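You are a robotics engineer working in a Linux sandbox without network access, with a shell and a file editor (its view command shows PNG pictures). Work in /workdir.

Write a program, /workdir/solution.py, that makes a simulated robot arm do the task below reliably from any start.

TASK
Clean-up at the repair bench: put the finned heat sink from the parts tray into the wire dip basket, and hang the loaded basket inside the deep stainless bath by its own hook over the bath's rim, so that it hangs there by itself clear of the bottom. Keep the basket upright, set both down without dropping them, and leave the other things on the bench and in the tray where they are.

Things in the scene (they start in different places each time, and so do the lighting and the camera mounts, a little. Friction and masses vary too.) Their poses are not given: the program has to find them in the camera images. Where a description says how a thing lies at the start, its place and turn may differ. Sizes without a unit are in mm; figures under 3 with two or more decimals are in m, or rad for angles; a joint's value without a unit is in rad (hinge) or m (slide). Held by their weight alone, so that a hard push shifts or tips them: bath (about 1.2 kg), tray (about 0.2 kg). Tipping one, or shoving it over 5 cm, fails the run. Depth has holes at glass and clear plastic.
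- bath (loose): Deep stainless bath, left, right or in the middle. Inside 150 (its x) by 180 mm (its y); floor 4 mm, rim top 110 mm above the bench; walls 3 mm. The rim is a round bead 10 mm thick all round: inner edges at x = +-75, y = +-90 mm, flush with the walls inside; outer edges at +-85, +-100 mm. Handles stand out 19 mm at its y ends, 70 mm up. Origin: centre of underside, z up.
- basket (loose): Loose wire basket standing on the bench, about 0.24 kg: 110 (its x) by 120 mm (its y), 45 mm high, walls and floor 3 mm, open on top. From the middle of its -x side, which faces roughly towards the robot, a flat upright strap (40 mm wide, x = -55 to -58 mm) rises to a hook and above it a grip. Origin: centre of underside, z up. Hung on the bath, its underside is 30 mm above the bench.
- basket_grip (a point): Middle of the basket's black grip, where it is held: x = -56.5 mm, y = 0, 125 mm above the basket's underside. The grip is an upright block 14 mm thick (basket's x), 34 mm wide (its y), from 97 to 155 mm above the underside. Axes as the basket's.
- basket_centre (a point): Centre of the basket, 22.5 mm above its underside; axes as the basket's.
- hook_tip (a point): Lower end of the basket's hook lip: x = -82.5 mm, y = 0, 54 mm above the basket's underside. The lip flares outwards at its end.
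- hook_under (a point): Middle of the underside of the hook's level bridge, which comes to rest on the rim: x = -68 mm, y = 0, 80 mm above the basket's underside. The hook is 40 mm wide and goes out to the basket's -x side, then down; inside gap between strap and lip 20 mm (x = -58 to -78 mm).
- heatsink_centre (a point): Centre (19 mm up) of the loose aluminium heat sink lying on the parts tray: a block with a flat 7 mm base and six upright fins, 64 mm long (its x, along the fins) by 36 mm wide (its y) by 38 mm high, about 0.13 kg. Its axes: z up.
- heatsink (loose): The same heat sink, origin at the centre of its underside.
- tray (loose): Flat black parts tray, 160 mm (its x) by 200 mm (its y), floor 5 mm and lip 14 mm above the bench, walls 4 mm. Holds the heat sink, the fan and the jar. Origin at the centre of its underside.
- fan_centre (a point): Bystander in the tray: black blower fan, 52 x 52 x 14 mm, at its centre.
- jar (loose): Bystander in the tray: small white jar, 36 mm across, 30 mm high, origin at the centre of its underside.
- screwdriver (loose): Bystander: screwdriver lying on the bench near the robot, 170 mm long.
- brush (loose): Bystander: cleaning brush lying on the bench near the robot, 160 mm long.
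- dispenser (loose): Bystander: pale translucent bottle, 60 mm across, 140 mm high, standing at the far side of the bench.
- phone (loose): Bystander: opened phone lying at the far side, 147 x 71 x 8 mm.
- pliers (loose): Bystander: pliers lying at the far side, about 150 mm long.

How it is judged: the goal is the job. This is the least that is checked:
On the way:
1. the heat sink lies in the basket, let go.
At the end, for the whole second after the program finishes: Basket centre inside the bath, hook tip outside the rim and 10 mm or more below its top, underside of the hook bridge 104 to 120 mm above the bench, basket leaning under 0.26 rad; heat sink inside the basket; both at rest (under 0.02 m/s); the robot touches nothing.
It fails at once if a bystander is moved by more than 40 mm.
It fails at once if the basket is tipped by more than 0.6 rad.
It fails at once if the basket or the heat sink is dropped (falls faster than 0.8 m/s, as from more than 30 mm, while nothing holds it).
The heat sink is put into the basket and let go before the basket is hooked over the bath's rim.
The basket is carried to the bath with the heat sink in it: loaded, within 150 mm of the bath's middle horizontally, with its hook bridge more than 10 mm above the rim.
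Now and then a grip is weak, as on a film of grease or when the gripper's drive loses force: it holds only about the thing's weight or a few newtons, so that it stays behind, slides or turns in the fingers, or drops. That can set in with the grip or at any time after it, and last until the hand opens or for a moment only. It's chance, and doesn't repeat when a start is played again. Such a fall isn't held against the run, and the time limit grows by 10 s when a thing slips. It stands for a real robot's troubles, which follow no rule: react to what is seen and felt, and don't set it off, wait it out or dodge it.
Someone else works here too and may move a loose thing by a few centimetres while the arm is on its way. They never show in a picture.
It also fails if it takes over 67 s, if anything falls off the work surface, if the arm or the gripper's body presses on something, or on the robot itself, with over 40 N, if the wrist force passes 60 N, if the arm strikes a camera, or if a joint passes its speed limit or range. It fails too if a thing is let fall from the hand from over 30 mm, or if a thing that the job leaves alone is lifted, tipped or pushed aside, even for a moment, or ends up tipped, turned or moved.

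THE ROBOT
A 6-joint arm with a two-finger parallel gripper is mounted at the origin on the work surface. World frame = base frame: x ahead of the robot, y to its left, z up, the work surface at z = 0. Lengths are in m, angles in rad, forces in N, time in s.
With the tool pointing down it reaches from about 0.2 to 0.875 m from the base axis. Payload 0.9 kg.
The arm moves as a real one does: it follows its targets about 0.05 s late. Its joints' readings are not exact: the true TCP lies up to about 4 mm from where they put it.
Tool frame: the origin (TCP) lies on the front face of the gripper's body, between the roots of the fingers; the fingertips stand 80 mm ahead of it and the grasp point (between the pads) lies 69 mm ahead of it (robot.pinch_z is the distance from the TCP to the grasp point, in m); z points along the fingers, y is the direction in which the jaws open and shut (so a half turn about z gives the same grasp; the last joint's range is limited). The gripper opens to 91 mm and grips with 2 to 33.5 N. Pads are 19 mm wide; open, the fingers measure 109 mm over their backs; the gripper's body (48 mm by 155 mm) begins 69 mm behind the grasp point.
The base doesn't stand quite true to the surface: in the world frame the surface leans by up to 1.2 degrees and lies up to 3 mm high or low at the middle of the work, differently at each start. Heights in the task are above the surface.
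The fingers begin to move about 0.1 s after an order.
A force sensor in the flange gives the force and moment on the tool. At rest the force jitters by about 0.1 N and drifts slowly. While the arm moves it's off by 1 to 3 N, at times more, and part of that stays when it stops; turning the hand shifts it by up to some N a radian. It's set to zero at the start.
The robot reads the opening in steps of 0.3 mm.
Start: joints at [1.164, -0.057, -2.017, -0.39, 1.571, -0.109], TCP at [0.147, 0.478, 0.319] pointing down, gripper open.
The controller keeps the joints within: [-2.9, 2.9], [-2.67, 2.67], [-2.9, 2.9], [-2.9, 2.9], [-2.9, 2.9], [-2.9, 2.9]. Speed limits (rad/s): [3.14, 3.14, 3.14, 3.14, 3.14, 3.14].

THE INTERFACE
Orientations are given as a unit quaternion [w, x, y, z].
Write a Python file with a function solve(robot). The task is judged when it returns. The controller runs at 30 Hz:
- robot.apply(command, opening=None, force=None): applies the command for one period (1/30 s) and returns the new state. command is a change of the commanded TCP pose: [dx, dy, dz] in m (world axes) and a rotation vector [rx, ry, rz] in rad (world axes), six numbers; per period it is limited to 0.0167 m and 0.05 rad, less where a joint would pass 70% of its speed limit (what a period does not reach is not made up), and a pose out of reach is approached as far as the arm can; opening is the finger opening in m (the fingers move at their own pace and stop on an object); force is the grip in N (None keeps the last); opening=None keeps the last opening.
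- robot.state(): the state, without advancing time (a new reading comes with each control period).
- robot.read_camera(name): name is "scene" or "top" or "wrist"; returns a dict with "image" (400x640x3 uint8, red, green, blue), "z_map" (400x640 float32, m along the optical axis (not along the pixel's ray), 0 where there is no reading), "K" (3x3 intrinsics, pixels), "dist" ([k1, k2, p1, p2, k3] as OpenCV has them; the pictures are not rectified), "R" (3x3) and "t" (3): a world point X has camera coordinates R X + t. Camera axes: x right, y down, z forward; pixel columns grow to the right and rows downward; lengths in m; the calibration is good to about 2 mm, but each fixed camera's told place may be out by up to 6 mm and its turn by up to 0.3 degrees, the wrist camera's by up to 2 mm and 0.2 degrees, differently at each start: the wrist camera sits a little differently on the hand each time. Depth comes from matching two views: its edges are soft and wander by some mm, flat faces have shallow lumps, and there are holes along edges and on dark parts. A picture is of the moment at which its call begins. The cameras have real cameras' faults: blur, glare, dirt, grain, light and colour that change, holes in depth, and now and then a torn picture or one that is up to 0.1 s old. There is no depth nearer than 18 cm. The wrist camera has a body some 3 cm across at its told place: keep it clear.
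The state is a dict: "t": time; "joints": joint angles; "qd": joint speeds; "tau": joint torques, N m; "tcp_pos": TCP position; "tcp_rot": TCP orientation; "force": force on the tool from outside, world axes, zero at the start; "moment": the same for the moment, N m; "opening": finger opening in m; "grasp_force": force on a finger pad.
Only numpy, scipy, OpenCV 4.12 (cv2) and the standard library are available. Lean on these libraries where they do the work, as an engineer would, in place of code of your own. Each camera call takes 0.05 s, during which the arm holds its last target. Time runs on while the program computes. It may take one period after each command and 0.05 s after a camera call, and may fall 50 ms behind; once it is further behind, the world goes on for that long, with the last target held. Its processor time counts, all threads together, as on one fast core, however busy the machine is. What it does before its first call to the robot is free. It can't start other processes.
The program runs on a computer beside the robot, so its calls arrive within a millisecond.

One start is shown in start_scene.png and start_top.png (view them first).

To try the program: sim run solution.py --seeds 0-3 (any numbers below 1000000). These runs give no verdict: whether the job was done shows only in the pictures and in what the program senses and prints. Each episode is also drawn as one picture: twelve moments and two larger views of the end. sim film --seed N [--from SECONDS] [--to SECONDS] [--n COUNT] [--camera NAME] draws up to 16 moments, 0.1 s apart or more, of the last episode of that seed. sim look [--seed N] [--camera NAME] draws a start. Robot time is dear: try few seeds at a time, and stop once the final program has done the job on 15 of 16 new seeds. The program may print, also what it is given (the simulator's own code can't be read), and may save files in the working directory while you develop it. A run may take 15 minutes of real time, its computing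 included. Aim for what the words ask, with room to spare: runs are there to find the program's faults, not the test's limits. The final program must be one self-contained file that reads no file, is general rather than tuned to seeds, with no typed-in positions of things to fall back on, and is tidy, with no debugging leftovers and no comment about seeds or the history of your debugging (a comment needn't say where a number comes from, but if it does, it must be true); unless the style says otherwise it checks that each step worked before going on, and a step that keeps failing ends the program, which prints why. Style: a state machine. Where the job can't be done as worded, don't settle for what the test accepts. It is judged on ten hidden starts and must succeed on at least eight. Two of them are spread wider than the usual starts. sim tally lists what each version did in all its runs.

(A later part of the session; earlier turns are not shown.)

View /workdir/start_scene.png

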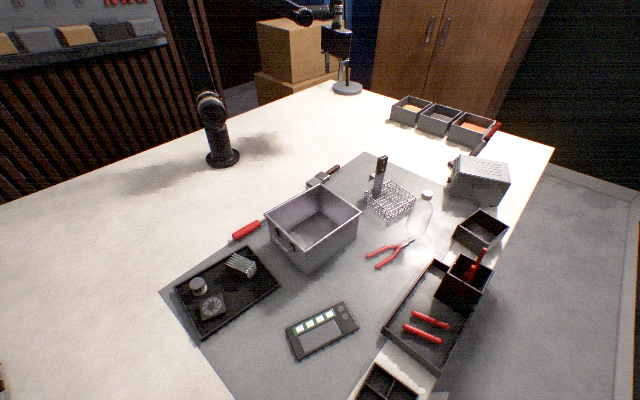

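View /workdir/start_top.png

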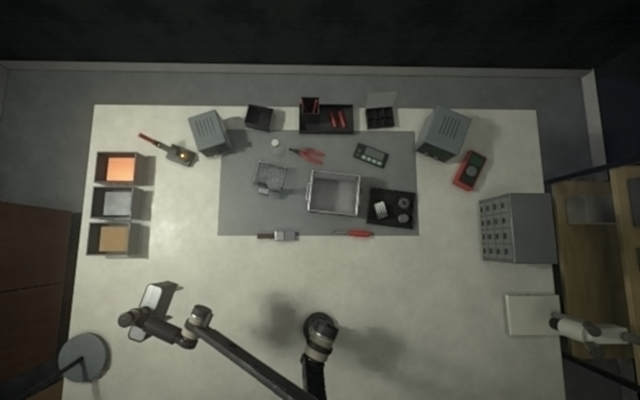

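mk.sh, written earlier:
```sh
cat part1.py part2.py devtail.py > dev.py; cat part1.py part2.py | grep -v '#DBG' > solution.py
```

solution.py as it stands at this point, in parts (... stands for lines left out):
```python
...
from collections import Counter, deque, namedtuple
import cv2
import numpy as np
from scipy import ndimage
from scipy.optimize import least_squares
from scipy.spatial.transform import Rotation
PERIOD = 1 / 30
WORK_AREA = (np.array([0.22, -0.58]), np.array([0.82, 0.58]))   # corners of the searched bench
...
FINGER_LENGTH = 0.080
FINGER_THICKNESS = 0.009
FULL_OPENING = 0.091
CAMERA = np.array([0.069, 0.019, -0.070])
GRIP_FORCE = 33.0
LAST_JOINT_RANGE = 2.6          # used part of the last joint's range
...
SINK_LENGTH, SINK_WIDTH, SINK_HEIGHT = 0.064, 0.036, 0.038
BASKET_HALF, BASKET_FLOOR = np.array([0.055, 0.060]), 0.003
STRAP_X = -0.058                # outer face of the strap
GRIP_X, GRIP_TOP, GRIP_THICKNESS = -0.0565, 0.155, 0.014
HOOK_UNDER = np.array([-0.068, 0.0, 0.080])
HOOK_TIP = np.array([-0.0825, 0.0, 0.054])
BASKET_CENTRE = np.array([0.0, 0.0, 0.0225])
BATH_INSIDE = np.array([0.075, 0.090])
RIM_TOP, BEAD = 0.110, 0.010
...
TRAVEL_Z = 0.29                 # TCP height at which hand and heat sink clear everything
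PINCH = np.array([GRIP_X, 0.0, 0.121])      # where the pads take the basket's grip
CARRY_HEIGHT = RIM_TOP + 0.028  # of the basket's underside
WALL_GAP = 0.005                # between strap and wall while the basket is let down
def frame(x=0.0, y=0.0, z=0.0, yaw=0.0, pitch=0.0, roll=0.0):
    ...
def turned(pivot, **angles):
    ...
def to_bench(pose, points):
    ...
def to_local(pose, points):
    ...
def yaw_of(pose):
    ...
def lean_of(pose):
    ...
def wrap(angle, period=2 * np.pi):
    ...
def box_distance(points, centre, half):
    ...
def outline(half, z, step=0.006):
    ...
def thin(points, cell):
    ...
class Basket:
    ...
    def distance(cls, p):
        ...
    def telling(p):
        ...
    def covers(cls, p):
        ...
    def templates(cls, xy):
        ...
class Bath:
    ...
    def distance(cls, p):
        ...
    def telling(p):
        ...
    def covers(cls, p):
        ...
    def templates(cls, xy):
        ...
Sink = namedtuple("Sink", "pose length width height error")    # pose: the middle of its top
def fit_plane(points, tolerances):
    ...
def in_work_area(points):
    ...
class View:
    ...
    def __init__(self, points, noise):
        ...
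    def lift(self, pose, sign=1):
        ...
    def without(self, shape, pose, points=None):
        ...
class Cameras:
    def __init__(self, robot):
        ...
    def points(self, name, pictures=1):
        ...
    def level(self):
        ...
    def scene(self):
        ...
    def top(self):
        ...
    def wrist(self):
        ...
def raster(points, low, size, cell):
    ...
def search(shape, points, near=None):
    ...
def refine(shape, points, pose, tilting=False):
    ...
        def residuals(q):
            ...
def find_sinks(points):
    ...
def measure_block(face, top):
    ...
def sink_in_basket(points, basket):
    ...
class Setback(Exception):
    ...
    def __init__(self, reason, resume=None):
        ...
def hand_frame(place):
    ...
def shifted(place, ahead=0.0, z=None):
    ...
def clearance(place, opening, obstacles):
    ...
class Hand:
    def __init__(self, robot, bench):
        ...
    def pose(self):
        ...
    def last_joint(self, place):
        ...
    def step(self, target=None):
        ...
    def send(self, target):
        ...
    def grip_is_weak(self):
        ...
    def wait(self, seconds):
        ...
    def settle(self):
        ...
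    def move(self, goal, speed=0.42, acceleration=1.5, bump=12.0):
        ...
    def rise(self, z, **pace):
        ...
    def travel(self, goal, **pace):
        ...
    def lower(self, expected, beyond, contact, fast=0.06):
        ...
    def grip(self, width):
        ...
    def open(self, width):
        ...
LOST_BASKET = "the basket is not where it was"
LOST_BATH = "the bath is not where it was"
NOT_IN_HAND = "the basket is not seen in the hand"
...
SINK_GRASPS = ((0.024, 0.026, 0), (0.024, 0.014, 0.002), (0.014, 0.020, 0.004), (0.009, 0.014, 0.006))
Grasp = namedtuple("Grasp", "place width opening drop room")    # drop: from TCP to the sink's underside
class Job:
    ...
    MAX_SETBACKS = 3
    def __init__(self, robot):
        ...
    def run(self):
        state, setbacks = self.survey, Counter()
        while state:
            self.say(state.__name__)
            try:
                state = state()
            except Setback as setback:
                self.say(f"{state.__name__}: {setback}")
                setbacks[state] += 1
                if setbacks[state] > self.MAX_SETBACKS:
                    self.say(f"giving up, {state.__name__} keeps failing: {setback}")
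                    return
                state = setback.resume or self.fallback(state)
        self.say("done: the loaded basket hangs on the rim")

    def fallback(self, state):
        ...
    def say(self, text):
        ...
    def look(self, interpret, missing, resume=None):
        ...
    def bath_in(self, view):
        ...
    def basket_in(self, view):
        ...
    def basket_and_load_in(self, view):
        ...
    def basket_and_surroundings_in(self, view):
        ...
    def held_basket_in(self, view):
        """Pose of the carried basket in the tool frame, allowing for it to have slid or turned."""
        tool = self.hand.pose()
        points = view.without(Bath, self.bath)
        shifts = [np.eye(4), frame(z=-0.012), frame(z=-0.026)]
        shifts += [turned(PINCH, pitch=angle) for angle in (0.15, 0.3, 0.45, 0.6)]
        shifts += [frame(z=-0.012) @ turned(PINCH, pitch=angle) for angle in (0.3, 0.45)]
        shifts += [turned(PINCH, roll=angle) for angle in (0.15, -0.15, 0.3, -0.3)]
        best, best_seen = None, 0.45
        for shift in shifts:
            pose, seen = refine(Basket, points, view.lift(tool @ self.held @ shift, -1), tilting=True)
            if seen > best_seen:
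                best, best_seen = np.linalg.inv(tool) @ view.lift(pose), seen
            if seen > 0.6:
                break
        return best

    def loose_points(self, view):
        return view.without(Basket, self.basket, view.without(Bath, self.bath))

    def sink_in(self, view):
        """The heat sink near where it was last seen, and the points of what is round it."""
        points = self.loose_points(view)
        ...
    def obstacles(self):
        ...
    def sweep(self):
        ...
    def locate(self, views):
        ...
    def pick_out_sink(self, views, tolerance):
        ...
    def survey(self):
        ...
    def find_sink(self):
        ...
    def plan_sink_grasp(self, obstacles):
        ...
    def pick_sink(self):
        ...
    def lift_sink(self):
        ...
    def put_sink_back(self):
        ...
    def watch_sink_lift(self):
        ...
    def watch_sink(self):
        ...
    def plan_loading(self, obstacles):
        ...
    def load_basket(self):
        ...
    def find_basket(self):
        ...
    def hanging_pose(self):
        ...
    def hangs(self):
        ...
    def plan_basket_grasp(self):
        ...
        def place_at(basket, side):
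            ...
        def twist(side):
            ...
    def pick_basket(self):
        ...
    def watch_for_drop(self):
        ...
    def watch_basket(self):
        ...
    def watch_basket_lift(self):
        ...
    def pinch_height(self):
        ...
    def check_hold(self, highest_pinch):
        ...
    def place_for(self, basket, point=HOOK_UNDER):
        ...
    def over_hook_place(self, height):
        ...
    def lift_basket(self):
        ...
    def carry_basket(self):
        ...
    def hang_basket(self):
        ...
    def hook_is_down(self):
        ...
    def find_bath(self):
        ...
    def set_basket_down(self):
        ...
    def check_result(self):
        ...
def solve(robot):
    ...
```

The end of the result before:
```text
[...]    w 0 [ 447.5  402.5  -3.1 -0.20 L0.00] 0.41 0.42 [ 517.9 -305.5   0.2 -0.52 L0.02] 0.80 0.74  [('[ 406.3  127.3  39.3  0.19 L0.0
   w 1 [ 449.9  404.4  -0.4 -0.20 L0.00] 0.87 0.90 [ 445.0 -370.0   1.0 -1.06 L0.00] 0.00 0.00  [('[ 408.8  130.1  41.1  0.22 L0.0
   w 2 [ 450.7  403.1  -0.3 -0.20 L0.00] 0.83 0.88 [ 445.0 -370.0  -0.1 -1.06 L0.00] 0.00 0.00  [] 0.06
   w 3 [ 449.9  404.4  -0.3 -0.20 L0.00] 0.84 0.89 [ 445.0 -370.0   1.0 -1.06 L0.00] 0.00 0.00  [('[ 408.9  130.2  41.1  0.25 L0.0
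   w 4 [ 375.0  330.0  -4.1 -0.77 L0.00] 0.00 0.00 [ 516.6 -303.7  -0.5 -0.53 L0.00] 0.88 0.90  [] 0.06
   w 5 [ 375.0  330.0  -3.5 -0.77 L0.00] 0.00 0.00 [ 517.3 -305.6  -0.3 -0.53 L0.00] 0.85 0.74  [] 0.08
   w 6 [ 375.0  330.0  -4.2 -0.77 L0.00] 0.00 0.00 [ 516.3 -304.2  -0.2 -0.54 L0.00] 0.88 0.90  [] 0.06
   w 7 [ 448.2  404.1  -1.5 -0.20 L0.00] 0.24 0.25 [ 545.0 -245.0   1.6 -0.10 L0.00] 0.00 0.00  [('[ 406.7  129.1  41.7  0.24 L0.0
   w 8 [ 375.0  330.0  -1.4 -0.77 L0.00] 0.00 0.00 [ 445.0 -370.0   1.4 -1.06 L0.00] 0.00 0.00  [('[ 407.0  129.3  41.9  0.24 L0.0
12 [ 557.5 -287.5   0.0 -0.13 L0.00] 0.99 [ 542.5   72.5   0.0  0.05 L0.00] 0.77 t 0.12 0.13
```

```bash
cd /workdir; python3 - <<'E'
s=open('/workdir/part2.py').read()
i=s.index("        best, best_seen = None");j=s.index("    def loose_points")
s=s[:i]+'''        for shift in shifts:
            pose, seen = refine(Basket, points, view.lift(tool @ self.held @ shift, -1), tilting=True)
            held = np.linalg.inv(tool) @ view.lift(pose)
            between_pads = abs(to_local(held, (0, 0, self.pinch))[0] - GRIP_X) < 0.006
            if seen > 0.42 and between_pads:
                return held
        return None

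'''+s[j:]
s=s.replace('''        self.say("done: the loaded basket hangs on the rim")
''','''        hook = to_local(self.bath, to_bench(self.basket, HOOK_UNDER))[2]
        self.say(f"done: the loaded basket hangs with its hook {hook * 1000:.0f} mm up, "
                 f"leaning {lean_of(self.basket):.2f} rad")
''')
open('/workdir/part2.py','w').write(s)
E
sh mk.sh; sed -n '/^def sink_in_basket/,$p' solution.py; awk 'length>120' solution.py
```

```text
def sink_in_basket(points, basket):
    """Whether a block of the heat sink's size is inside the basket and not perched on its rim."""
    local = to_local(basket, points)
    local = local[(local[:, 0] > GRIP_X + 0.013) & (local[:, 2] > 0.025) & (local[:, 2] < 0.100)]
    side = box_distance(local, 0, Basket.rim_half)
    inside = local[side < -0.006]
    over_rim = local[(np.abs(side) < 0.003) & (local[:, 2] > Basket.rim_z + 0.010)]
    return len(thin(inside * [1, 1, 0], 0.005)) * 0.005 ** 2 > 8e-4 and len(thin(over_rim, 0.003)) < 8


# ---------------------------------------------------------------- motion

class Setback(Exception):
    """A step did not work; `resume` is the state that deals with it."""

    def __init__(self, reason, resume=None):
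        super().__init__(reason)
        self.resume = resume


def hand_frame(place):
    """Pose of the tool for a place (x, y, z, yaw)."""
    return frame(*place, roll=np.pi)


def shifted(place, ahead=0.0, z=None):
    """A place moved along the tool's x, which points to the camera, and to another height."""
    x, y, height, yaw = place
    return np.array([x + ahead * np.cos(yaw), y + ahead * np.sin(yaw), height if z is None else z, yaw])


def clearance(place, opening, obstacles):
    """Room left round fingers, body and camera when the hand comes straight down to a place."""
    p = to_local(hand_frame(place), obstacles)
    folded = np.c_[p[:, 0], np.abs(p[:, 1]), p[:, 2]]
    fingers = box_distance(folded, (0, (opening + FINGER_THICKNESS) / 2, FINGER_LENGTH - 0.2),
                           (0.010, FINGER_THICKNESS / 2, 0.2))
    body = box_distance(p, (0, 0, -0.2), (0.024, 0.0775, 0.2))
    camera = box_distance(p, CAMERA - [0, 0, 0.185], (0.018, 0.045, 0.2))
    return np.partition(np.minimum.reduce([fingers, body, camera]), 2)[2]    # passes over stray points


class Hand:
    def __init__(self, robot, bench):
        self.robot, self.bench = robot, bench
        self.state = robot.state()
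        self.forces = deque([self.state["force"]], maxlen=6)
        self.squeezes = deque([0.0], maxlen=3)
        self.opening = FULL_OPENING
        self.watch = None           # called every period while something is held
        self.target = self.pose()
        self.place = np.r_[self.target[:3, 3], yaw_of(self.target)]

    def pose(self):
        pose = np.eye(4)
        pose[:3, :3] = Rotation.from_quat(np.roll(self.state["tcp_rot"], -1)).as_matrix()
        pose[:3, 3] = self.state["tcp_pos"]
        return np.linalg.inv(self.bench) @ pose

    def last_joint(self, place):
        """Angle that the last joint would have at a place."""
        azimuth = np.arctan2(place[1], place[0]) - np.arctan2(self.place[1], self.place[0])
        return self.state["joints"][5] + azimuth - (place[3] - self.place[3])

    def step(self, target=None):
        """One control period; the hand brakes gently before a setback from `watch` is passed on."""
        stride = 0.0 if target is None else target[:3, 3] - self.target[:3, 3]
        self.send(self.target if target is None else target)
        try:
            if self.watch:
                self.watch()
        except Setback:
            for share in np.linspace(1, 0, int(np.linalg.norm(stride) / 0.0015) + 2)[1:-1]:
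                self.send(frame(*(share * stride)) @ self.target)
            raise

    def send(self, target):
        turn = Rotation.from_matrix(target[:3, :3] @ self.target[:3, :3].T).as_rotvec()
        command = np.array([target[:3, 3] - self.target[:3, 3], turn]) @ self.bench[:3, :3].T
        self.state = self.robot.apply(command.ravel(), self.opening, GRIP_FORCE)
        self.target = target
        self.place = np.r_[target[:3, 3], self.place[3] + wrap(yaw_of(target) - self.place[3])]
        self.forces.append(self.state["force"])
        self.squeezes.append(self.state["grasp_force"])

    def grip_is_weak(self):
        return max(self.squeezes) < 0.6 * GRIP_FORCE

    def wait(self, seconds):
        for _ in range(round(seconds / PERIOD)):
            self.step()

    def settle(self):
        """Come to rest.  The next move starts from the measured pose, so it takes out what is off."""
        self.wait(0.2)
        for _ in range(15):
            if np.abs(self.state["qd"]).max() < 0.015:
                break
            self.step()
        self.target = self.pose()
        self.place[:3] = self.target[:3, 3]

    def move(self, goal, speed=0.42, acceleration=1.5, bump=12.0):
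        """Move in a straight line; a force of over `bump` N is a collision."""
        start, change = self.place.copy(), goal - self.place
        tilt = Rotation.from_matrix(self.target[:3, :3] @ hand_frame(start)[:3, :3].T).as_rotvec()
        length = max(np.linalg.norm(change[:3]), abs(change[3]) / 2.8)
        ramp = max(min(1.5 * speed / acceleration, np.sqrt(1.5 * length / acceleration)), 0.12)
        duration = max(length / speed + ramp, 2 * ramp)
        times = np.arange(PERIOD / 2, duration, PERIOD)
        pace = 1 - np.cos(np.pi * np.minimum(np.minimum(times, duration - times) / ramp, 1))
        rest, trail = np.mean(self.forces, axis=0), deque([self.target], maxlen=6)
        for share in np.cumsum(pace) / pace.sum():
            target = hand_frame(start + share * change)
            target[:3, :3] = Rotation.from_rotvec((1 - share) * tilt).as_matrix() @ target[:3, :3]
            self.step(target)
            if np.linalg.norm(self.forces[-1] - rest) > bump:
                for earlier in list(trail)[::-1]:
                    self.send(earlier)
                raise Setback("the hand ran into something")
            trail.append(target)
            rest += 0.12 * (self.forces[-1] - rest)     # the reading wanders as the hand moves and turns

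    def rise(self, z, **pace):
        if z > self.place[2] + 0.002:
            self.move(shifted(self.place, z=z), bump=np.inf, **pace)

    def travel(self, goal, **pace):
        """Up, across and at rest."""
        self.rise(min(goal[2], TRAVEL_Z), **pace)
        self.move(goal, **pace)
        self.settle()

    def lower(self, expected, beyond, contact, fast=0.06):
        """Go down until something pushes back with `contact` N: the height of that, or None.

        The hand creeps from just above the expected height and gives up `beyond` below it.
        """
        rest, speed = np.mean(self.forces, axis=0), 0.0
        while self.place[2] > expected - beyond:
            speed = min(speed + 0.012, fast, 0.018 + 5 * max(self.place[2] - expected - 0.005, 0))
            self.step(frame(z=-speed * PERIOD) @ self.target)
            push = self.forces[-1] - rest
            if push[2] > contact or np.linalg.norm(push) > 10:
                self.step(frame(z=2 * speed * PERIOD) @ self.target)
                self.wait(0.2)
                push, speed = np.mean(list(self.forces)[-3:], axis=0) - rest, 0.0
                if push[2] > 0.7 * contact or np.linalg.norm(push) > 7:     # still there at rest
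                    return self.pose()[2, 3]
        return None

    def grip(self, width):
        """Shut the fingers on something `width` thick; let go again unless it is held firmly."""
        before, self.opening = self.opening, 0.0
        self.wait(0.3)
        widths = deque(maxlen=6)
        for _ in range(75):
            self.step()
            widths.append(self.state["opening"])
            if len(widths) == widths.maxlen and np.ptp(widths) < 0.0005:
                break
        if abs(widths[-1] - width) > 0.0045 or self.grip_is_weak():
            reason = f"poor grip: {widths[-1] * 1000:.0f} mm wide, {self.squeezes[-1]:.0f} N"
            self.open(before)
            raise Setback(reason)

    def open(self, width):
        self.watch = None
        self.opening = min(width, FULL_OPENING)
        for _ in range(45):
            self.step()
            if self.state["opening"] > self.opening - 0.002:
                break


# ---------------------------------------------------------------- the job

LOST_BASKET = "the basket is not where it was"
LOST_BATH = "the bath is not where it was"
NOT_IN_HAND = "the basket is not seen in the hand"

# (overlap of the pads with the heat sink, opening beyond its width, cost in lost clearance)
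SINK_GRASPS = ((0.024, 0.026, 0), (0.024, 0.014, 0.002), (0.014, 0.020, 0.004), (0.009, 0.014, 0.006))
Grasp = namedtuple("Grasp", "place width opening drop room")    # drop: from TCP to the sink's underside


class Job:
    """Each state is a method that returns the next state, or None when the job is done.

    A state whose check fails raises Setback.  Too many setbacks in one state end the program.
    """
    MAX_SETBACKS = 3

    def __init__(self, robot):
        self.cameras = Cameras(robot)
        self.cameras.level()
        self.hand = Hand(robot, self.cameras.bench)
        self.pinch = robot.pinch_z
        self.bath = self.basket = self.sink = None
        self.grasp = None           # how the heat sink is held
        self.held = None            # pose of the basket in the tool frame

    def run(self):
        state, setbacks = self.survey, Counter()
        while state:
            self.say(state.__name__)
            try:
                state = state()
            except Setback as setback:
                self.say(f"{state.__name__}: {setback}")
                setbacks[state] += 1
                if setbacks[state] > self.MAX_SETBACKS:
                    self.say(f"giving up, {state.__name__} keeps failing: {setback}")
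                    return
                state = setback.resume or self.fallback(state)
        hook = to_local(self.bath, to_bench(self.basket, HOOK_UNDER))[2]
        self.say(f"done: the loaded basket hangs with its hook {hook * 1000:.0f} mm up, "
                 f"leaning {lean_of(self.basket):.2f} rad")

    def fallback(self, state):
        """Where to go on after a collision."""
        if state in (self.lift_basket, self.carry_basket, self.hang_basket, self.find_bath):
            return self.set_basket_down
        if state == self.set_basket_down and self.hand.watch is None:
            return self.pick_basket
        return state

    def say(self, text):
        print(f"{self.hand.state['t']:5.1f} s  {text}")

    # ------------------------------------------------------------ looking

    def look(self, interpret, missing, resume=None):
        """What `interpret` makes of a wrist picture; a bad picture is taken again."""
        for _ in range(3):
            result = interpret(self.cameras.wrist())
            if result is not None:
                return result
            self.hand.wait(0.1)
        raise Setback(missing, resume)

    def bath_in(self, view):
        pose, _ = search(Bath, view.points, self.bath)
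        pose, seen = refine(Bath, view.points, pose)
        return view.lift(pose) if seen > 0.35 else None

    def basket_in(self, view):
        """The basket near where it was last seen, standing or hanging."""
        points = view.without(Bath, self.bath)
        starts = [search(Basket, points, self.basket)[0], view.lift(self.basket, -1)]
        if np.linalg.norm((self.basket - self.bath)[:2, 3]) < BATH_INSIDE[1]:
            starts.append(view.lift(self.hanging_pose(), -1) @ turned(HOOK_UNDER, pitch=0.1))
        pose, seen = max((refine(Basket, points, start, tilting=True) for start in starts), key=lambda fit: fit[1])
        return view.lift(pose) if seen > 0.33 and lean_of(pose) < 0.4 else None

    def basket_and_load_in(self, view):
        basket = self.basket_in(view)
        return None if basket is None else (basket, sink_in_basket(view.points, view.lift(basket, -1)))

    def basket_and_surroundings_in(self, view):
        basket = self.basket_in(view)
        if basket is None:
            return None
        points = view.without(Basket, basket)
        return basket, thin(points[points[:, 2] > 0.06], 0.005)

    def held_basket_in(self, view):
        """Pose of the carried basket in the tool frame, allowing for it to have slid or turned."""
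        tool = self.hand.pose()
        points = view.without(Bath, self.bath)
        shifts = [np.eye(4), frame(z=-0.012), frame(z=-0.026)]
        shifts += [turned(PINCH, pitch=angle) for angle in (0.15, 0.3, 0.45, 0.6)]
        shifts += [frame(z=-0.012) @ turned(PINCH, pitch=angle) for angle in (0.3, 0.45)]
        shifts += [turned(PINCH, roll=angle) for angle in (0.15, -0.15, 0.3, -0.3)]
        for shift in shifts:
            pose, seen = refine(Basket, points, view.lift(tool @ self.held @ shift, -1), tilting=True)
            held = np.linalg.inv(tool) @ view.lift(pose)
            between_pads = abs(to_local(held, (0, 0, self.pinch))[0] - GRIP_X) < 0.006
            if seen > 0.42 and between_pads:
                return held
        return None

    def loose_points(self, view):
        return view.without(Basket, self.basket, view.without(Bath, self.bath))

    def sink_in(self, view):
        """The heat sink near where it was last seen, and the points of what is round it."""
        points = self.loose_points(view)
        for sink in find_sinks(points):
            if sink.error < 0.015 and np.linalg.norm(sink.pose[:2, 3] - self.sink.pose[:2, 3]) < 0.09:
                gap = box_distance(to_local(sink.pose, points), 0, (sink.length / 2, sink.width / 2))
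                around = thin(points[(gap > 0.008) & (gap < 0.12)], 0.004)
                lifted = view.lift(sink.pose)
                return sink._replace(pose=lifted), around + (lifted - sink.pose)[:3, 3]
        return None

    def obstacles(self):
        return np.vstack([to_bench(self.bath, Bath.solid), to_bench(self.basket, Basket.solid)])

    def sweep(self):
        """Wrist pictures of the whole work area, starting at the nearer end."""
        low, high = WORK_AREA
        stops = np.linspace(low[1] + 0.13, high[1] - 0.13, 5)
        for y in stops if self.hand.place[1] < 0 else stops[::-1]:
            self.hand.travel(np.array([0.47, y, 0.40, np.arctan2(y, 0.47)]))
            yield self.cameras.wrist()

    def locate(self, views):
        """Rough poses of bath and basket from overviews; whether both are there."""
        points = np.vstack([view.points for view in views])
        bath, bath_score = search(Bath, points)
        basket, basket_score = search(Basket, views[0].without(Bath, bath, points))
        if bath_score < 0.5 or basket_score < 0.35:
            return False
        self.bath, self.basket = bath, basket
        return True

    def pick_out_sink(self, views, tolerance):
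        for view in views:
            for sink in find_sinks(in_work_area(self.loose_points(view))):
                if sink.error < tolerance:
                    self.sink = sink
                    return True
        return False

    # ------------------------------------------------------------ states: the heat sink

    def survey(self):
        views = [self.cameras.scene(), self.cameras.top()]
        if not self.locate(views) and not self.locate(list(self.sweep())):
< truncated lines 331-367 >
...   hand.opening = grasp.opening
        hand.travel(shifted(grasp.place, stand_off, TRAVEL_Z))
        tall = self.obstacles()                 # remembered, as close up they are too near for depth
        for _ in range(5):
            self.sink, around = self.look(self.sink_in, "the heat sink is not where it was", self.find_sink)
            underside = to_local(self.basket, self.sink.pose[:3, 3]) - [0, 0, self.sink.height]
            if box_distance(underside, 0, BASKET_HALF) < -0.015 and underside[2] < BASKET_FLOOR + 0.007:
                return self.pick_basket
            obstacles = np.vstack([around, tall])
            tall = obstacles[obstacles[:, 2] > 0.06]
            grasp = self.plan_sink_grasp(obstacles)
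            hand.opening = grasp.opening
            viewpoint = shifted(grasp.place, stand_off, self.sink.pose[2, 3] + 0.125)
            if clearance(viewpoint, grasp.opening, obstacles) < 0.012:
                viewpoint[2] = GRIP_TOP + FINGER_LENGTH + 0.015
            off = np.abs(viewpoint - hand.place)
            if (off < [0.005, 0.005, 0.010, 0.15]).all():
                break
            if off[3] > 0.5 or off[:2].max() > 0.015:
                hand.travel(shifted(viewpoint, z=TRAVEL_Z if off[3] > 0.5 else hand.place[2]))
            hand.move(viewpoint, speed=0.2)
            hand.settle()
        else:
            raise Setback("the heat sink does not keep still")
        if grasp.room < -0.002:
            raise Setback("there is no room for the hand round the heat sink")

        hand.move(shifted(grasp.place, z=hand.place[2]))
        hand.move(shifted(grasp.place, z=self.sink.pose[2, 3] + FINGER_LENGTH + 0.008))
        hand.wait(0.1)
        if hand.lower(grasp.place[2], 0.0, contact=4.0) is not None:
            raise Setback("the fingers met something on the way down")
        hand.wait(0.1)
        hand.grip(grasp.width)
        self.grasp = grasp
        return self.lift_sink

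    def lift_sink(self):
        hand = self.hand
        hand.watch = self.watch_sink_lift
        hand.rise(hand.place[2] + 0.015, acceleration=0.5)
        hand.rise(TRAVEL_Z, speed=0.3, acceleration=0.8)
        hand.watch = self.watch_sink
        return self.load_basket

    def put_sink_back(self):
        hand = self.hand
        hand.watch = self.watch_sink
        hand.wait(0.1)
        hand.lower(self.grasp.place[2], 0.002, contact=2.5, fast=0.08)
        hand.open(self.grasp.opening)
        self.grasp = None
        return self.pick_sink

    def watch_sink_lift(self):
        self.watch_sink()
        if self.hand.grip_is_weak():
            raise Setback("the grip on the heat sink is weak", self.put_sink_back)

    def watch_sink(self):
        if self.hand.state["opening"] < self.grasp.width - 0.008:
            self.hand.watch = self.grasp = None
            raise Setback("the heat sink slipped out of the fingers", self.find_sink)

    def plan_loading(self, obstacles):
        """Place of the hand with the heat sink on the basket's floor, camera away from the grip."""
        grasp = self.grasp
        spare = Basket.rim_half[1] - grasp.width / 2 - FINGER_THICKNESS - 0.017
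        places = [np.r_[to_bench(self.basket, (0.003, y, BASKET_FLOOR + grasp.drop)), yaw_of(self.basket)]
                  for y in np.array([0, 0.5, -0.5, 1, -1]) * max(spare, 0)]
        return max(places, key=lambda place: min(clearance(place, grasp.width + 0.014, obstacles), 0.010))

    def load_basket(self):
        hand = self.hand
        hand.travel(shifted(self.plan_loading(self.obstacles()), -0.045, TRAVEL_Z), speed=0.32, acceleration=1.0)
        self.basket, around = self.look(self.basket_and_surroundings_in, LOST_BASKET, self.find_basket)
        for _ in range(7):
            place = self.plan_loading(np.vstack([around, self.obstacles()]))
            above = shifted(place, z=place[2] + 0.075)
            aligned = (np.abs(above - hand.place)[[0, 1, 3]] < [0.004, 0.004, 0.06]).all()
            if aligned and hand.place[2] < above[2] + 0.010:
                break
            if aligned:
                hand.move(above, speed=0.10, acceleration=0.6, bump=6.0)
            else:
                hand.move(shifted(above, z=min(hand.place[2], place[2] + GRIP_TOP + 0.020)), acceleration=0.8)
            hand.settle()
            self.basket = self.look(self.basket_in, LOST_BASKET, self.find_basket)
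        else:
            raise Setback("the basket does not keep still")

        hand.move(above)
        touched = hand.lower(place[2], 0.006, contact=2.5)
        if touched is not None and touched > place[2] + 0.026:
            raise Setback("the heat sink met something above the basket's floor")
        hand.open(self.grasp.width + 0.014)
        self.grasp = None
        return self.pick_basket

    # ------------------------------------------------------------ states: the basket

    def find_basket(self):
        hand = self.hand
        if self.grasp is None:
            hand.open(FULL_OPENING)
        hand.rise(TRAVEL_Z + 0.06)
        hand.settle()
        view = self.cameras.wrist()
        nearby = self.basket_in(view)
        if nearby is not None:
            self.basket = nearby
        elif not (self.locate([self.cameras.scene(), self.cameras.top(), view]) or self.locate(list(self.sweep()))):
            raise Setback("no upright basket is to be seen")
        if self.grasp:
            return self.load_basket
        return self.check_result if self.hangs() else self.pick_basket

    def hanging_pose(self):
        """Pose of the basket with its hook on the middle of the rim nearest the robot."""
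        return self.bath @ frame(-BATH_INSIDE[0] + WALL_GAP - STRAP_X, 0, RIM_TOP - HOOK_UNDER[2])

    def hangs(self):
        centre, tip, under = to_local(self.bath, to_bench(self.basket, [BASKET_CENTRE, HOOK_TIP, HOOK_UNDER]))
        return (box_distance(centre, 0, BATH_INSIDE) < 0 < box_distance(tip, 0, BATH_INSIDE + BEAD)
                and tip[2] < RIM_TOP - 0.012 and abs(under[2] - RIM_TOP) < 0.006 and lean_of(self.basket) < 0.21)

    def plan_basket_grasp(self):
        """Pads flat on the grip's wide faces, from the side that suits the last joint here and at the bath."""
        def place_at(basket, side):
            place = np.r_[to_bench(basket, PINCH), yaw_of(basket) + side * np.pi / 2]
            return place + [0, 0, self.pinch, 0]

        def twist(side):
            return max(abs(self.hand.last_joint(place_at(pose, side))) for pose in (self.basket, self.hanging_pose()))

        place = place_at(self.basket, 1 if twist(1) < max(LAST_JOINT_RANGE - 0.2, twist(-1)) else -1)
        if clearance(place, FULL_OPENING, to_bench(self.bath, Bath.solid)) < 0.004:
            place[2] = max(place[2], self.bath[2, 3] + RIM_TOP + FINGER_LENGTH + 0.006)
        return place

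    def pick_basket(self):
        hand = self.hand
        hand.rise(TRAVEL_Z)
        hand.opening = FULL_OPENING
        place = self.plan_basket_grasp()
        hand.travel(shifted(place, z=place[2] + 0.10))
        for _ in range(3):
            self.basket, loaded = self.look(self.basket_and_load_in, LOST_BASKET, self.find_basket)
            if loaded:
                break
        else:
            raise Setback("the heat sink does not lie in the basket", self.find_sink)

        for _ in range(6):
            place = self.plan_basket_grasp()
            above = shifted(place, z=self.basket[2, 3] + GRIP_TOP + FINGER_LENGTH + 0.012)
            aligned = (np.abs(place - hand.place)[[0, 1, 3]] < [0.004, 0.004, 0.08]).all()
            if aligned and hand.place[2] < place[2] + 0.008:
                break
            if aligned and hand.place[2] < above[2] + 0.008:
                hand.move(place, speed=0.10, bump=6.0)
            else:
                hand.rise(above[2])
                hand.move(above)
            hand.settle()
            self.basket = self.look(self.basket_in, LOST_BASKET, self.find_basket)
        else:
            raise Setback("the basket does not keep still")

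        hand.move(place)
        hand.grip(GRIP_THICKNESS)
        self.held = np.linalg.inv(hand.pose()) @ self.basket
        return self.lift_basket

    def watch_for_drop(self):
        if self.hand.state["opening"] < GRIP_THICKNESS - 0.006:
            self.hand.watch = None
            lost = self.hand.pose() @ self.held
            self.basket = frame(*lost[:2, 3], yaw=yaw_of(lost))
            raise Setback("the basket slipped out of the fingers", self.find_basket)

    def watch_basket(self):
        self.watch_for_drop()
        if self.hand.state["opening"] > GRIP_THICKNESS + 0.003:
            raise Setback("the basket is prising the fingers open", self.set_basket_down)

    def watch_basket_lift(self):
        self.watch_basket()
        if self.hand.grip_is_weak():
            raise Setback("the grip on the basket is weak", self.set_basket_down)

    def pinch_height(self):
        return to_local(self.held, (0, 0, self.pinch))[2]

    def check_hold(self, highest_pinch):
        """Measure how the basket sits in the hand: it must be upright and not have slid too far."""
        self.held = self.look(self.held_basket_in, NOT_IN_HAND, self.set_basket_down)
        _, pitch, roll = Rotation.from_matrix((self.hand.pose() @ self.held)[:3, :3]).as_euler("ZYX")
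        if abs(pitch) > 0.05 or abs(roll) > 0.15 or self.pinch_height() > highest_pinch:
            raise Setback("the basket has shifted in the fingers", self.set_basket_down)

    def place_for(self, basket, point=HOOK_UNDER):
        """Place of the hand that brings a point of the held basket to where it is in the pose `basket`."""
        yaw = yaw_of(basket) - yaw_of(hand_frame(np.zeros(4)) @ self.held)
        yaw = self.hand.place[3] + wrap(yaw - self.hand.place[3])
        return np.r_[to_bench(basket, point) - to_bench(hand_frame([0, 0, 0, yaw]) @ self.held, point), yaw]

    def over_hook_place(self, height):
        """Straight above the hanging pose, with the basket's underside at `height`."""
        return self.place_for(self.hanging_pose() @ frame(z=height - RIM_TOP + HOOK_UNDER[2]))

    def lift_basket(self):
        hand, pinch = self.hand, self.pinch_height()
        hand.watch = self.watch_basket_lift
        for z, slide in ((hand.place[2] + 0.020, 0.005), (self.over_hook_place(CARRY_HEIGHT)[2], 0.010)):
            hand.rise(z, speed=0.2, acceleration=0.5)
            hand.settle()
            self.check_hold(pinch + slide)
        return self.carry_basket

    def carry_basket(self):
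        self.hand.watch = self.watch_basket
        self.hand.travel(self.over_hook_place(CARRY_HEIGHT), speed=0.32, acceleration=0.8)
        return self.hang_basket

    def hang_basket(self):
        hand = self.hand
        for _ in range(5):
            self.bath = self.look(self.bath_in, LOST_BATH, self.find_bath)
            self.check_hold(GRIP_TOP - 0.002)
            goal = self.over_hook_place(RIM_TOP + 0.014)
            if (np.abs(goal - hand.place) < [0.003, 0.003, 0.005, 0.03]).all():
                break
            hand.travel(goal, speed=0.15, acceleration=0.8, bump=6.0)
        else:
            raise Setback("the basket cannot be lined up with the bath")

        # From here on the wall keeps the basket upright, so only losing it matters.
        hand.watch = self.watch_for_drop
        hand.move(self.over_hook_place(RIM_TOP + 0.012 - HOOK_TIP[2]), speed=0.08, acceleration=0.5, bump=6.0)
        hand.settle()
        self.bath = self.look(self.bath_in, LOST_BATH, self.set_basket_down)
        self.held = self.look(self.held_basket_in, NOT_IN_HAND, self.set_basket_down)
        goal = self.place_for(self.hanging_pose())
        hand.move(shifted(goal, z=hand.place[2]), acceleration=0.5, bump=6.0)
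        hand.wait(0.2)
        touched = hand.lower(goal[2], 0.008, contact=2.8, fast=0.04)
        if touched is not None and touched > goal[2] + 0.010 and not self.hook_is_down():
            raise Setback("the hook did not go over the rim")
        hand.open(0.055)
        self.basket = self.hanging_pose()
        return self.check_result

    def hook_is_down(self):
        """An early touch is in order if the basket has slid down on to the rim."""
        self.hand.wait(0.2)
        self.held = self.look(self.held_basket_in, NOT_IN_HAND, self.set_basket_down)
        return to_local(self.bath, to_bench(self.hand.pose() @ self.held, HOOK_UNDER))[2] < RIM_TOP + 0.006

    def find_bath(self):
        """With the basket in the hand, look for the bath from the fixed cameras."""
        bath, score = search(Bath, np.vstack([self.cameras.scene().points, self.cameras.top().points]))
        if score < 0.4:
            raise Setback("the bath is nowhere to be seen", self.set_basket_down)
        self.bath = bath
        self.hand.travel(self.over_hook_place(CARRY_HEIGHT), speed=0.15, acceleration=0.8)
        return self.hang_basket

    def set_basket_down(self):
        """Bring a badly held basket back to where it was taken from, to take it afresh."""
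        hand = self.hand
        hand.watch = self.watch_for_drop
        home = frame(*self.basket[:3, 3], yaw_of(self.basket))
        above = self.place_for(home, PINCH)
        if np.linalg.norm(above[:2] - hand.place[:2]) > 0.020:
            above[2] = self.bath[2, 3] + CARRY_HEIGHT + 0.035 + PINCH[2] + self.pinch
            hand.rise(above[2], speed=0.15, acceleration=0.4)
            hand.move(above, speed=0.3, acceleration=0.6)
        hand.settle()
        held = self.held_basket_in(self.cameras.wrist())
        self.held = self.held if held is None else held

        # A leaning basket lands on its lowest edge and is then rocked back on to its floor.
        pose, floor = hand.pose() @ self.held, outline(BASKET_HALF, 0.0)
        heights = to_bench(pose, floor)[:, 2]
        landing = self.place_for(home, floor[heights < heights.min() + 0.004].mean(axis=0))
        upright = self.place_for(home, to_local(self.held, (0, 0, self.pinch)))
        hand.move(shifted(landing, z=max(hand.place[2], landing[2])), speed=0.1, acceleration=0.4)
        hand.lower(landing[2], 0.002, contact=3.0, fast=0.07)
        try:
            hand.move(upright, speed=0.06, acceleration=0.3, bump=5.0)
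        finally:
            hand.open(FULL_OPENING)
        return self.pick_basket

    def check_result(self):
        hand = self.hand
        hand.rise(TRAVEL_Z + 0.04)
        hand.settle()
        self.bath = self.look(self.bath_in, "the bath is not in sight", self.find_basket)
        self.basket, loaded = self.look(self.basket_and_load_in, "the basket is not in sight", self.find_basket)
        if not self.hangs():
            raise Setback("the basket does not hang by its hook", self.pick_basket)
        if not loaded:
            raise Setback("the heat sink is not seen in the basket")
        return None


def solve(robot):
    Job(robot).run()
```

```bash
cd /workdir; python3 - <<'E'
s=open('/workdir/part2.py').read()
def sub(a,b,new):
    global s
    i=s.index(a); j=s.index(b,i); s=s[:i]+new+s[j:]
sub("    def plan_basket_grasp","        if clearance(place, FULL",'''    def grip_place(self, basket, side):
        """Pads flat on the grip's wide faces, with the camera to the basket's left (1) or right (-1)."""
        return np.r_[to_bench(basket, PINCH) + [0, 0, self.pinch], yaw_of(basket) + side * np.pi / 2]

    def choose_side(self):
        """The left has the better view; the last joint must reach both here and at the bath."""
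        left, right = (max(abs(self.hand.last_joint(self.grip_place(pose, side)))
                           for pose in (self.basket, self.hanging_pose())) for side in (1, -1))
        return 1 if left < max(LAST_JOINT_RANGE - 0.1, right) else -1

    def plan_basket_grasp(self, side):
        place = self.grip_place(self.basket, side)
''')
s=s.replace('''        place = self.plan_basket_grasp()
        hand.travel''','''        side = self.choose_side()
        place = self.plan_basket_grasp(side)
        hand.travel''').replace("self.plan_basket_grasp()","self.plan_basket_grasp(side)")
sub("        places = [np.r_","    def load_basket",'''        options = []
        for y in np.array([0, 0.5, -0.5, 1, -1]) * max(spare, 0):
            place = np.r_[to_bench(self.basket, (0.003, y, BASKET_FLOOR + grasp.drop)), yaw_of(self.basket)]
            room = min(clearance(place, grasp.width + 0.014, obstacles), 0.010)
            detour = np.linalg.norm(place[:2] - self.hand.place[:2])
            options.append((room - 0.15 * abs(y) - 0.1 * detour, place))
        return max(options, key=lambda option: option[0])[1]

''')
s=s.replace('''        """Place of the hand with the heat sink on the basket's floor, camera away from the grip."""
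''','''        """Place of the hand with the heat sink on the basket's floor and the camera away from the grip.

        It is in the basket's middle unless something tall stands close by.
        """
''')
open('/workdir/part2.py','w').write(s)
E
sh mk.sh; cat > short.sh <<'E'
grep -v -E "s  [a-z_]+$|printed:"
E
sim run solution.py --seeds 100-105 | sh short.sh
```

```text
seed 100: ran (31.88 s, 0.18 s of it while the program computed)
  peaks (forces smoothed over 0.04 s; joint_speed as a share of its limit): {'wrist_N': 4.92, 'joint_speed': 0.43}
     30.5 s  done: the loaded basket hangs with its hook 109 mm up, leaning 0.15 rad
seed 101: ran (30.81 s, 0.21 s of it while the program computed)
  peaks (forces smoothed over 0.04 s; joint_speed as a share of its limit): {'wrist_N': 3.87, 'joint_speed': 0.4}
     29.4 s  done: the loaded basket hangs with its hook 107 mm up, leaning 0.13 rad
seed 102: ran (31.42 s, 0.18 s of it while the program computed)
  peaks (forces smoothed over 0.04 s; joint_speed as a share of its limit): {'wrist_N': 5.59, 'joint_speed': 0.42}; upsets: ['basket was moved 26 mm at 9.2 s']
     30.0 s  done: the loaded basket hangs with its hook 109 mm up, leaning 0.15 rad
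seed 103: ran (39.16 s, 0.19 s of it while the program computed)
  peaks (forces smoothed over 0.04 s; joint_speed as a share of its limit): {'wrist_N': 5.05, 'joint_speed': 0.38}; upsets: ['basket was moved 18 mm at 3.9 s']
     19.7 s  lift_basket: the grip on the basket is weak
     37.7 s  done: the loaded basket hangs with its hook 110 mm up, leaning 0.15 rad
seed 104: ran (43.66 s, 0.12 s of it while the program computed)
  peaks (forces smoothed over 0.04 s; joint_speed as a share of its limit): {'wrist_N': 4.36, 'joint_speed': 0.4}
      6.2 s  lift_sink: the grip on the heat sink is weak
     12.2 s  lift_sink: the grip on the heat sink is weak
     42.3 s  done: the loaded basket hangs with its hook 109 mm up, leaning 0.15 rad
seed 105: ran (39.63 s, 0.17 s of it while the program computed)
  peaks (forces smoothed over 0.04 s; joint_speed as a share of its limit): {'wrist_N': 4.24, 'joint_speed': 0.37}; upsets: ['basket was moved 29 mm at 17.4 s']
      6.9 s  lift_sink: the grip on the heat sink is weak
     38.2 s  done: the loaded basket hangs with its hook 109 mm up, leaning 0.15 rad
seed 100 drawn, picture: /workdir/pics/film_42_100.png
seed 101 drawn, picture: /workdir/pics/film_42_101.png
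seed 102 drawn, picture: /workdir/pics/film_42_102.png
seed 103 drawn, picture: /workdir/pics/film_42_103.png
seed 104 drawn, picture: /workdir/pics/film_42_104.png
seed 105 drawn, picture: /workdir/pics/film_42_105.png
6 run
```

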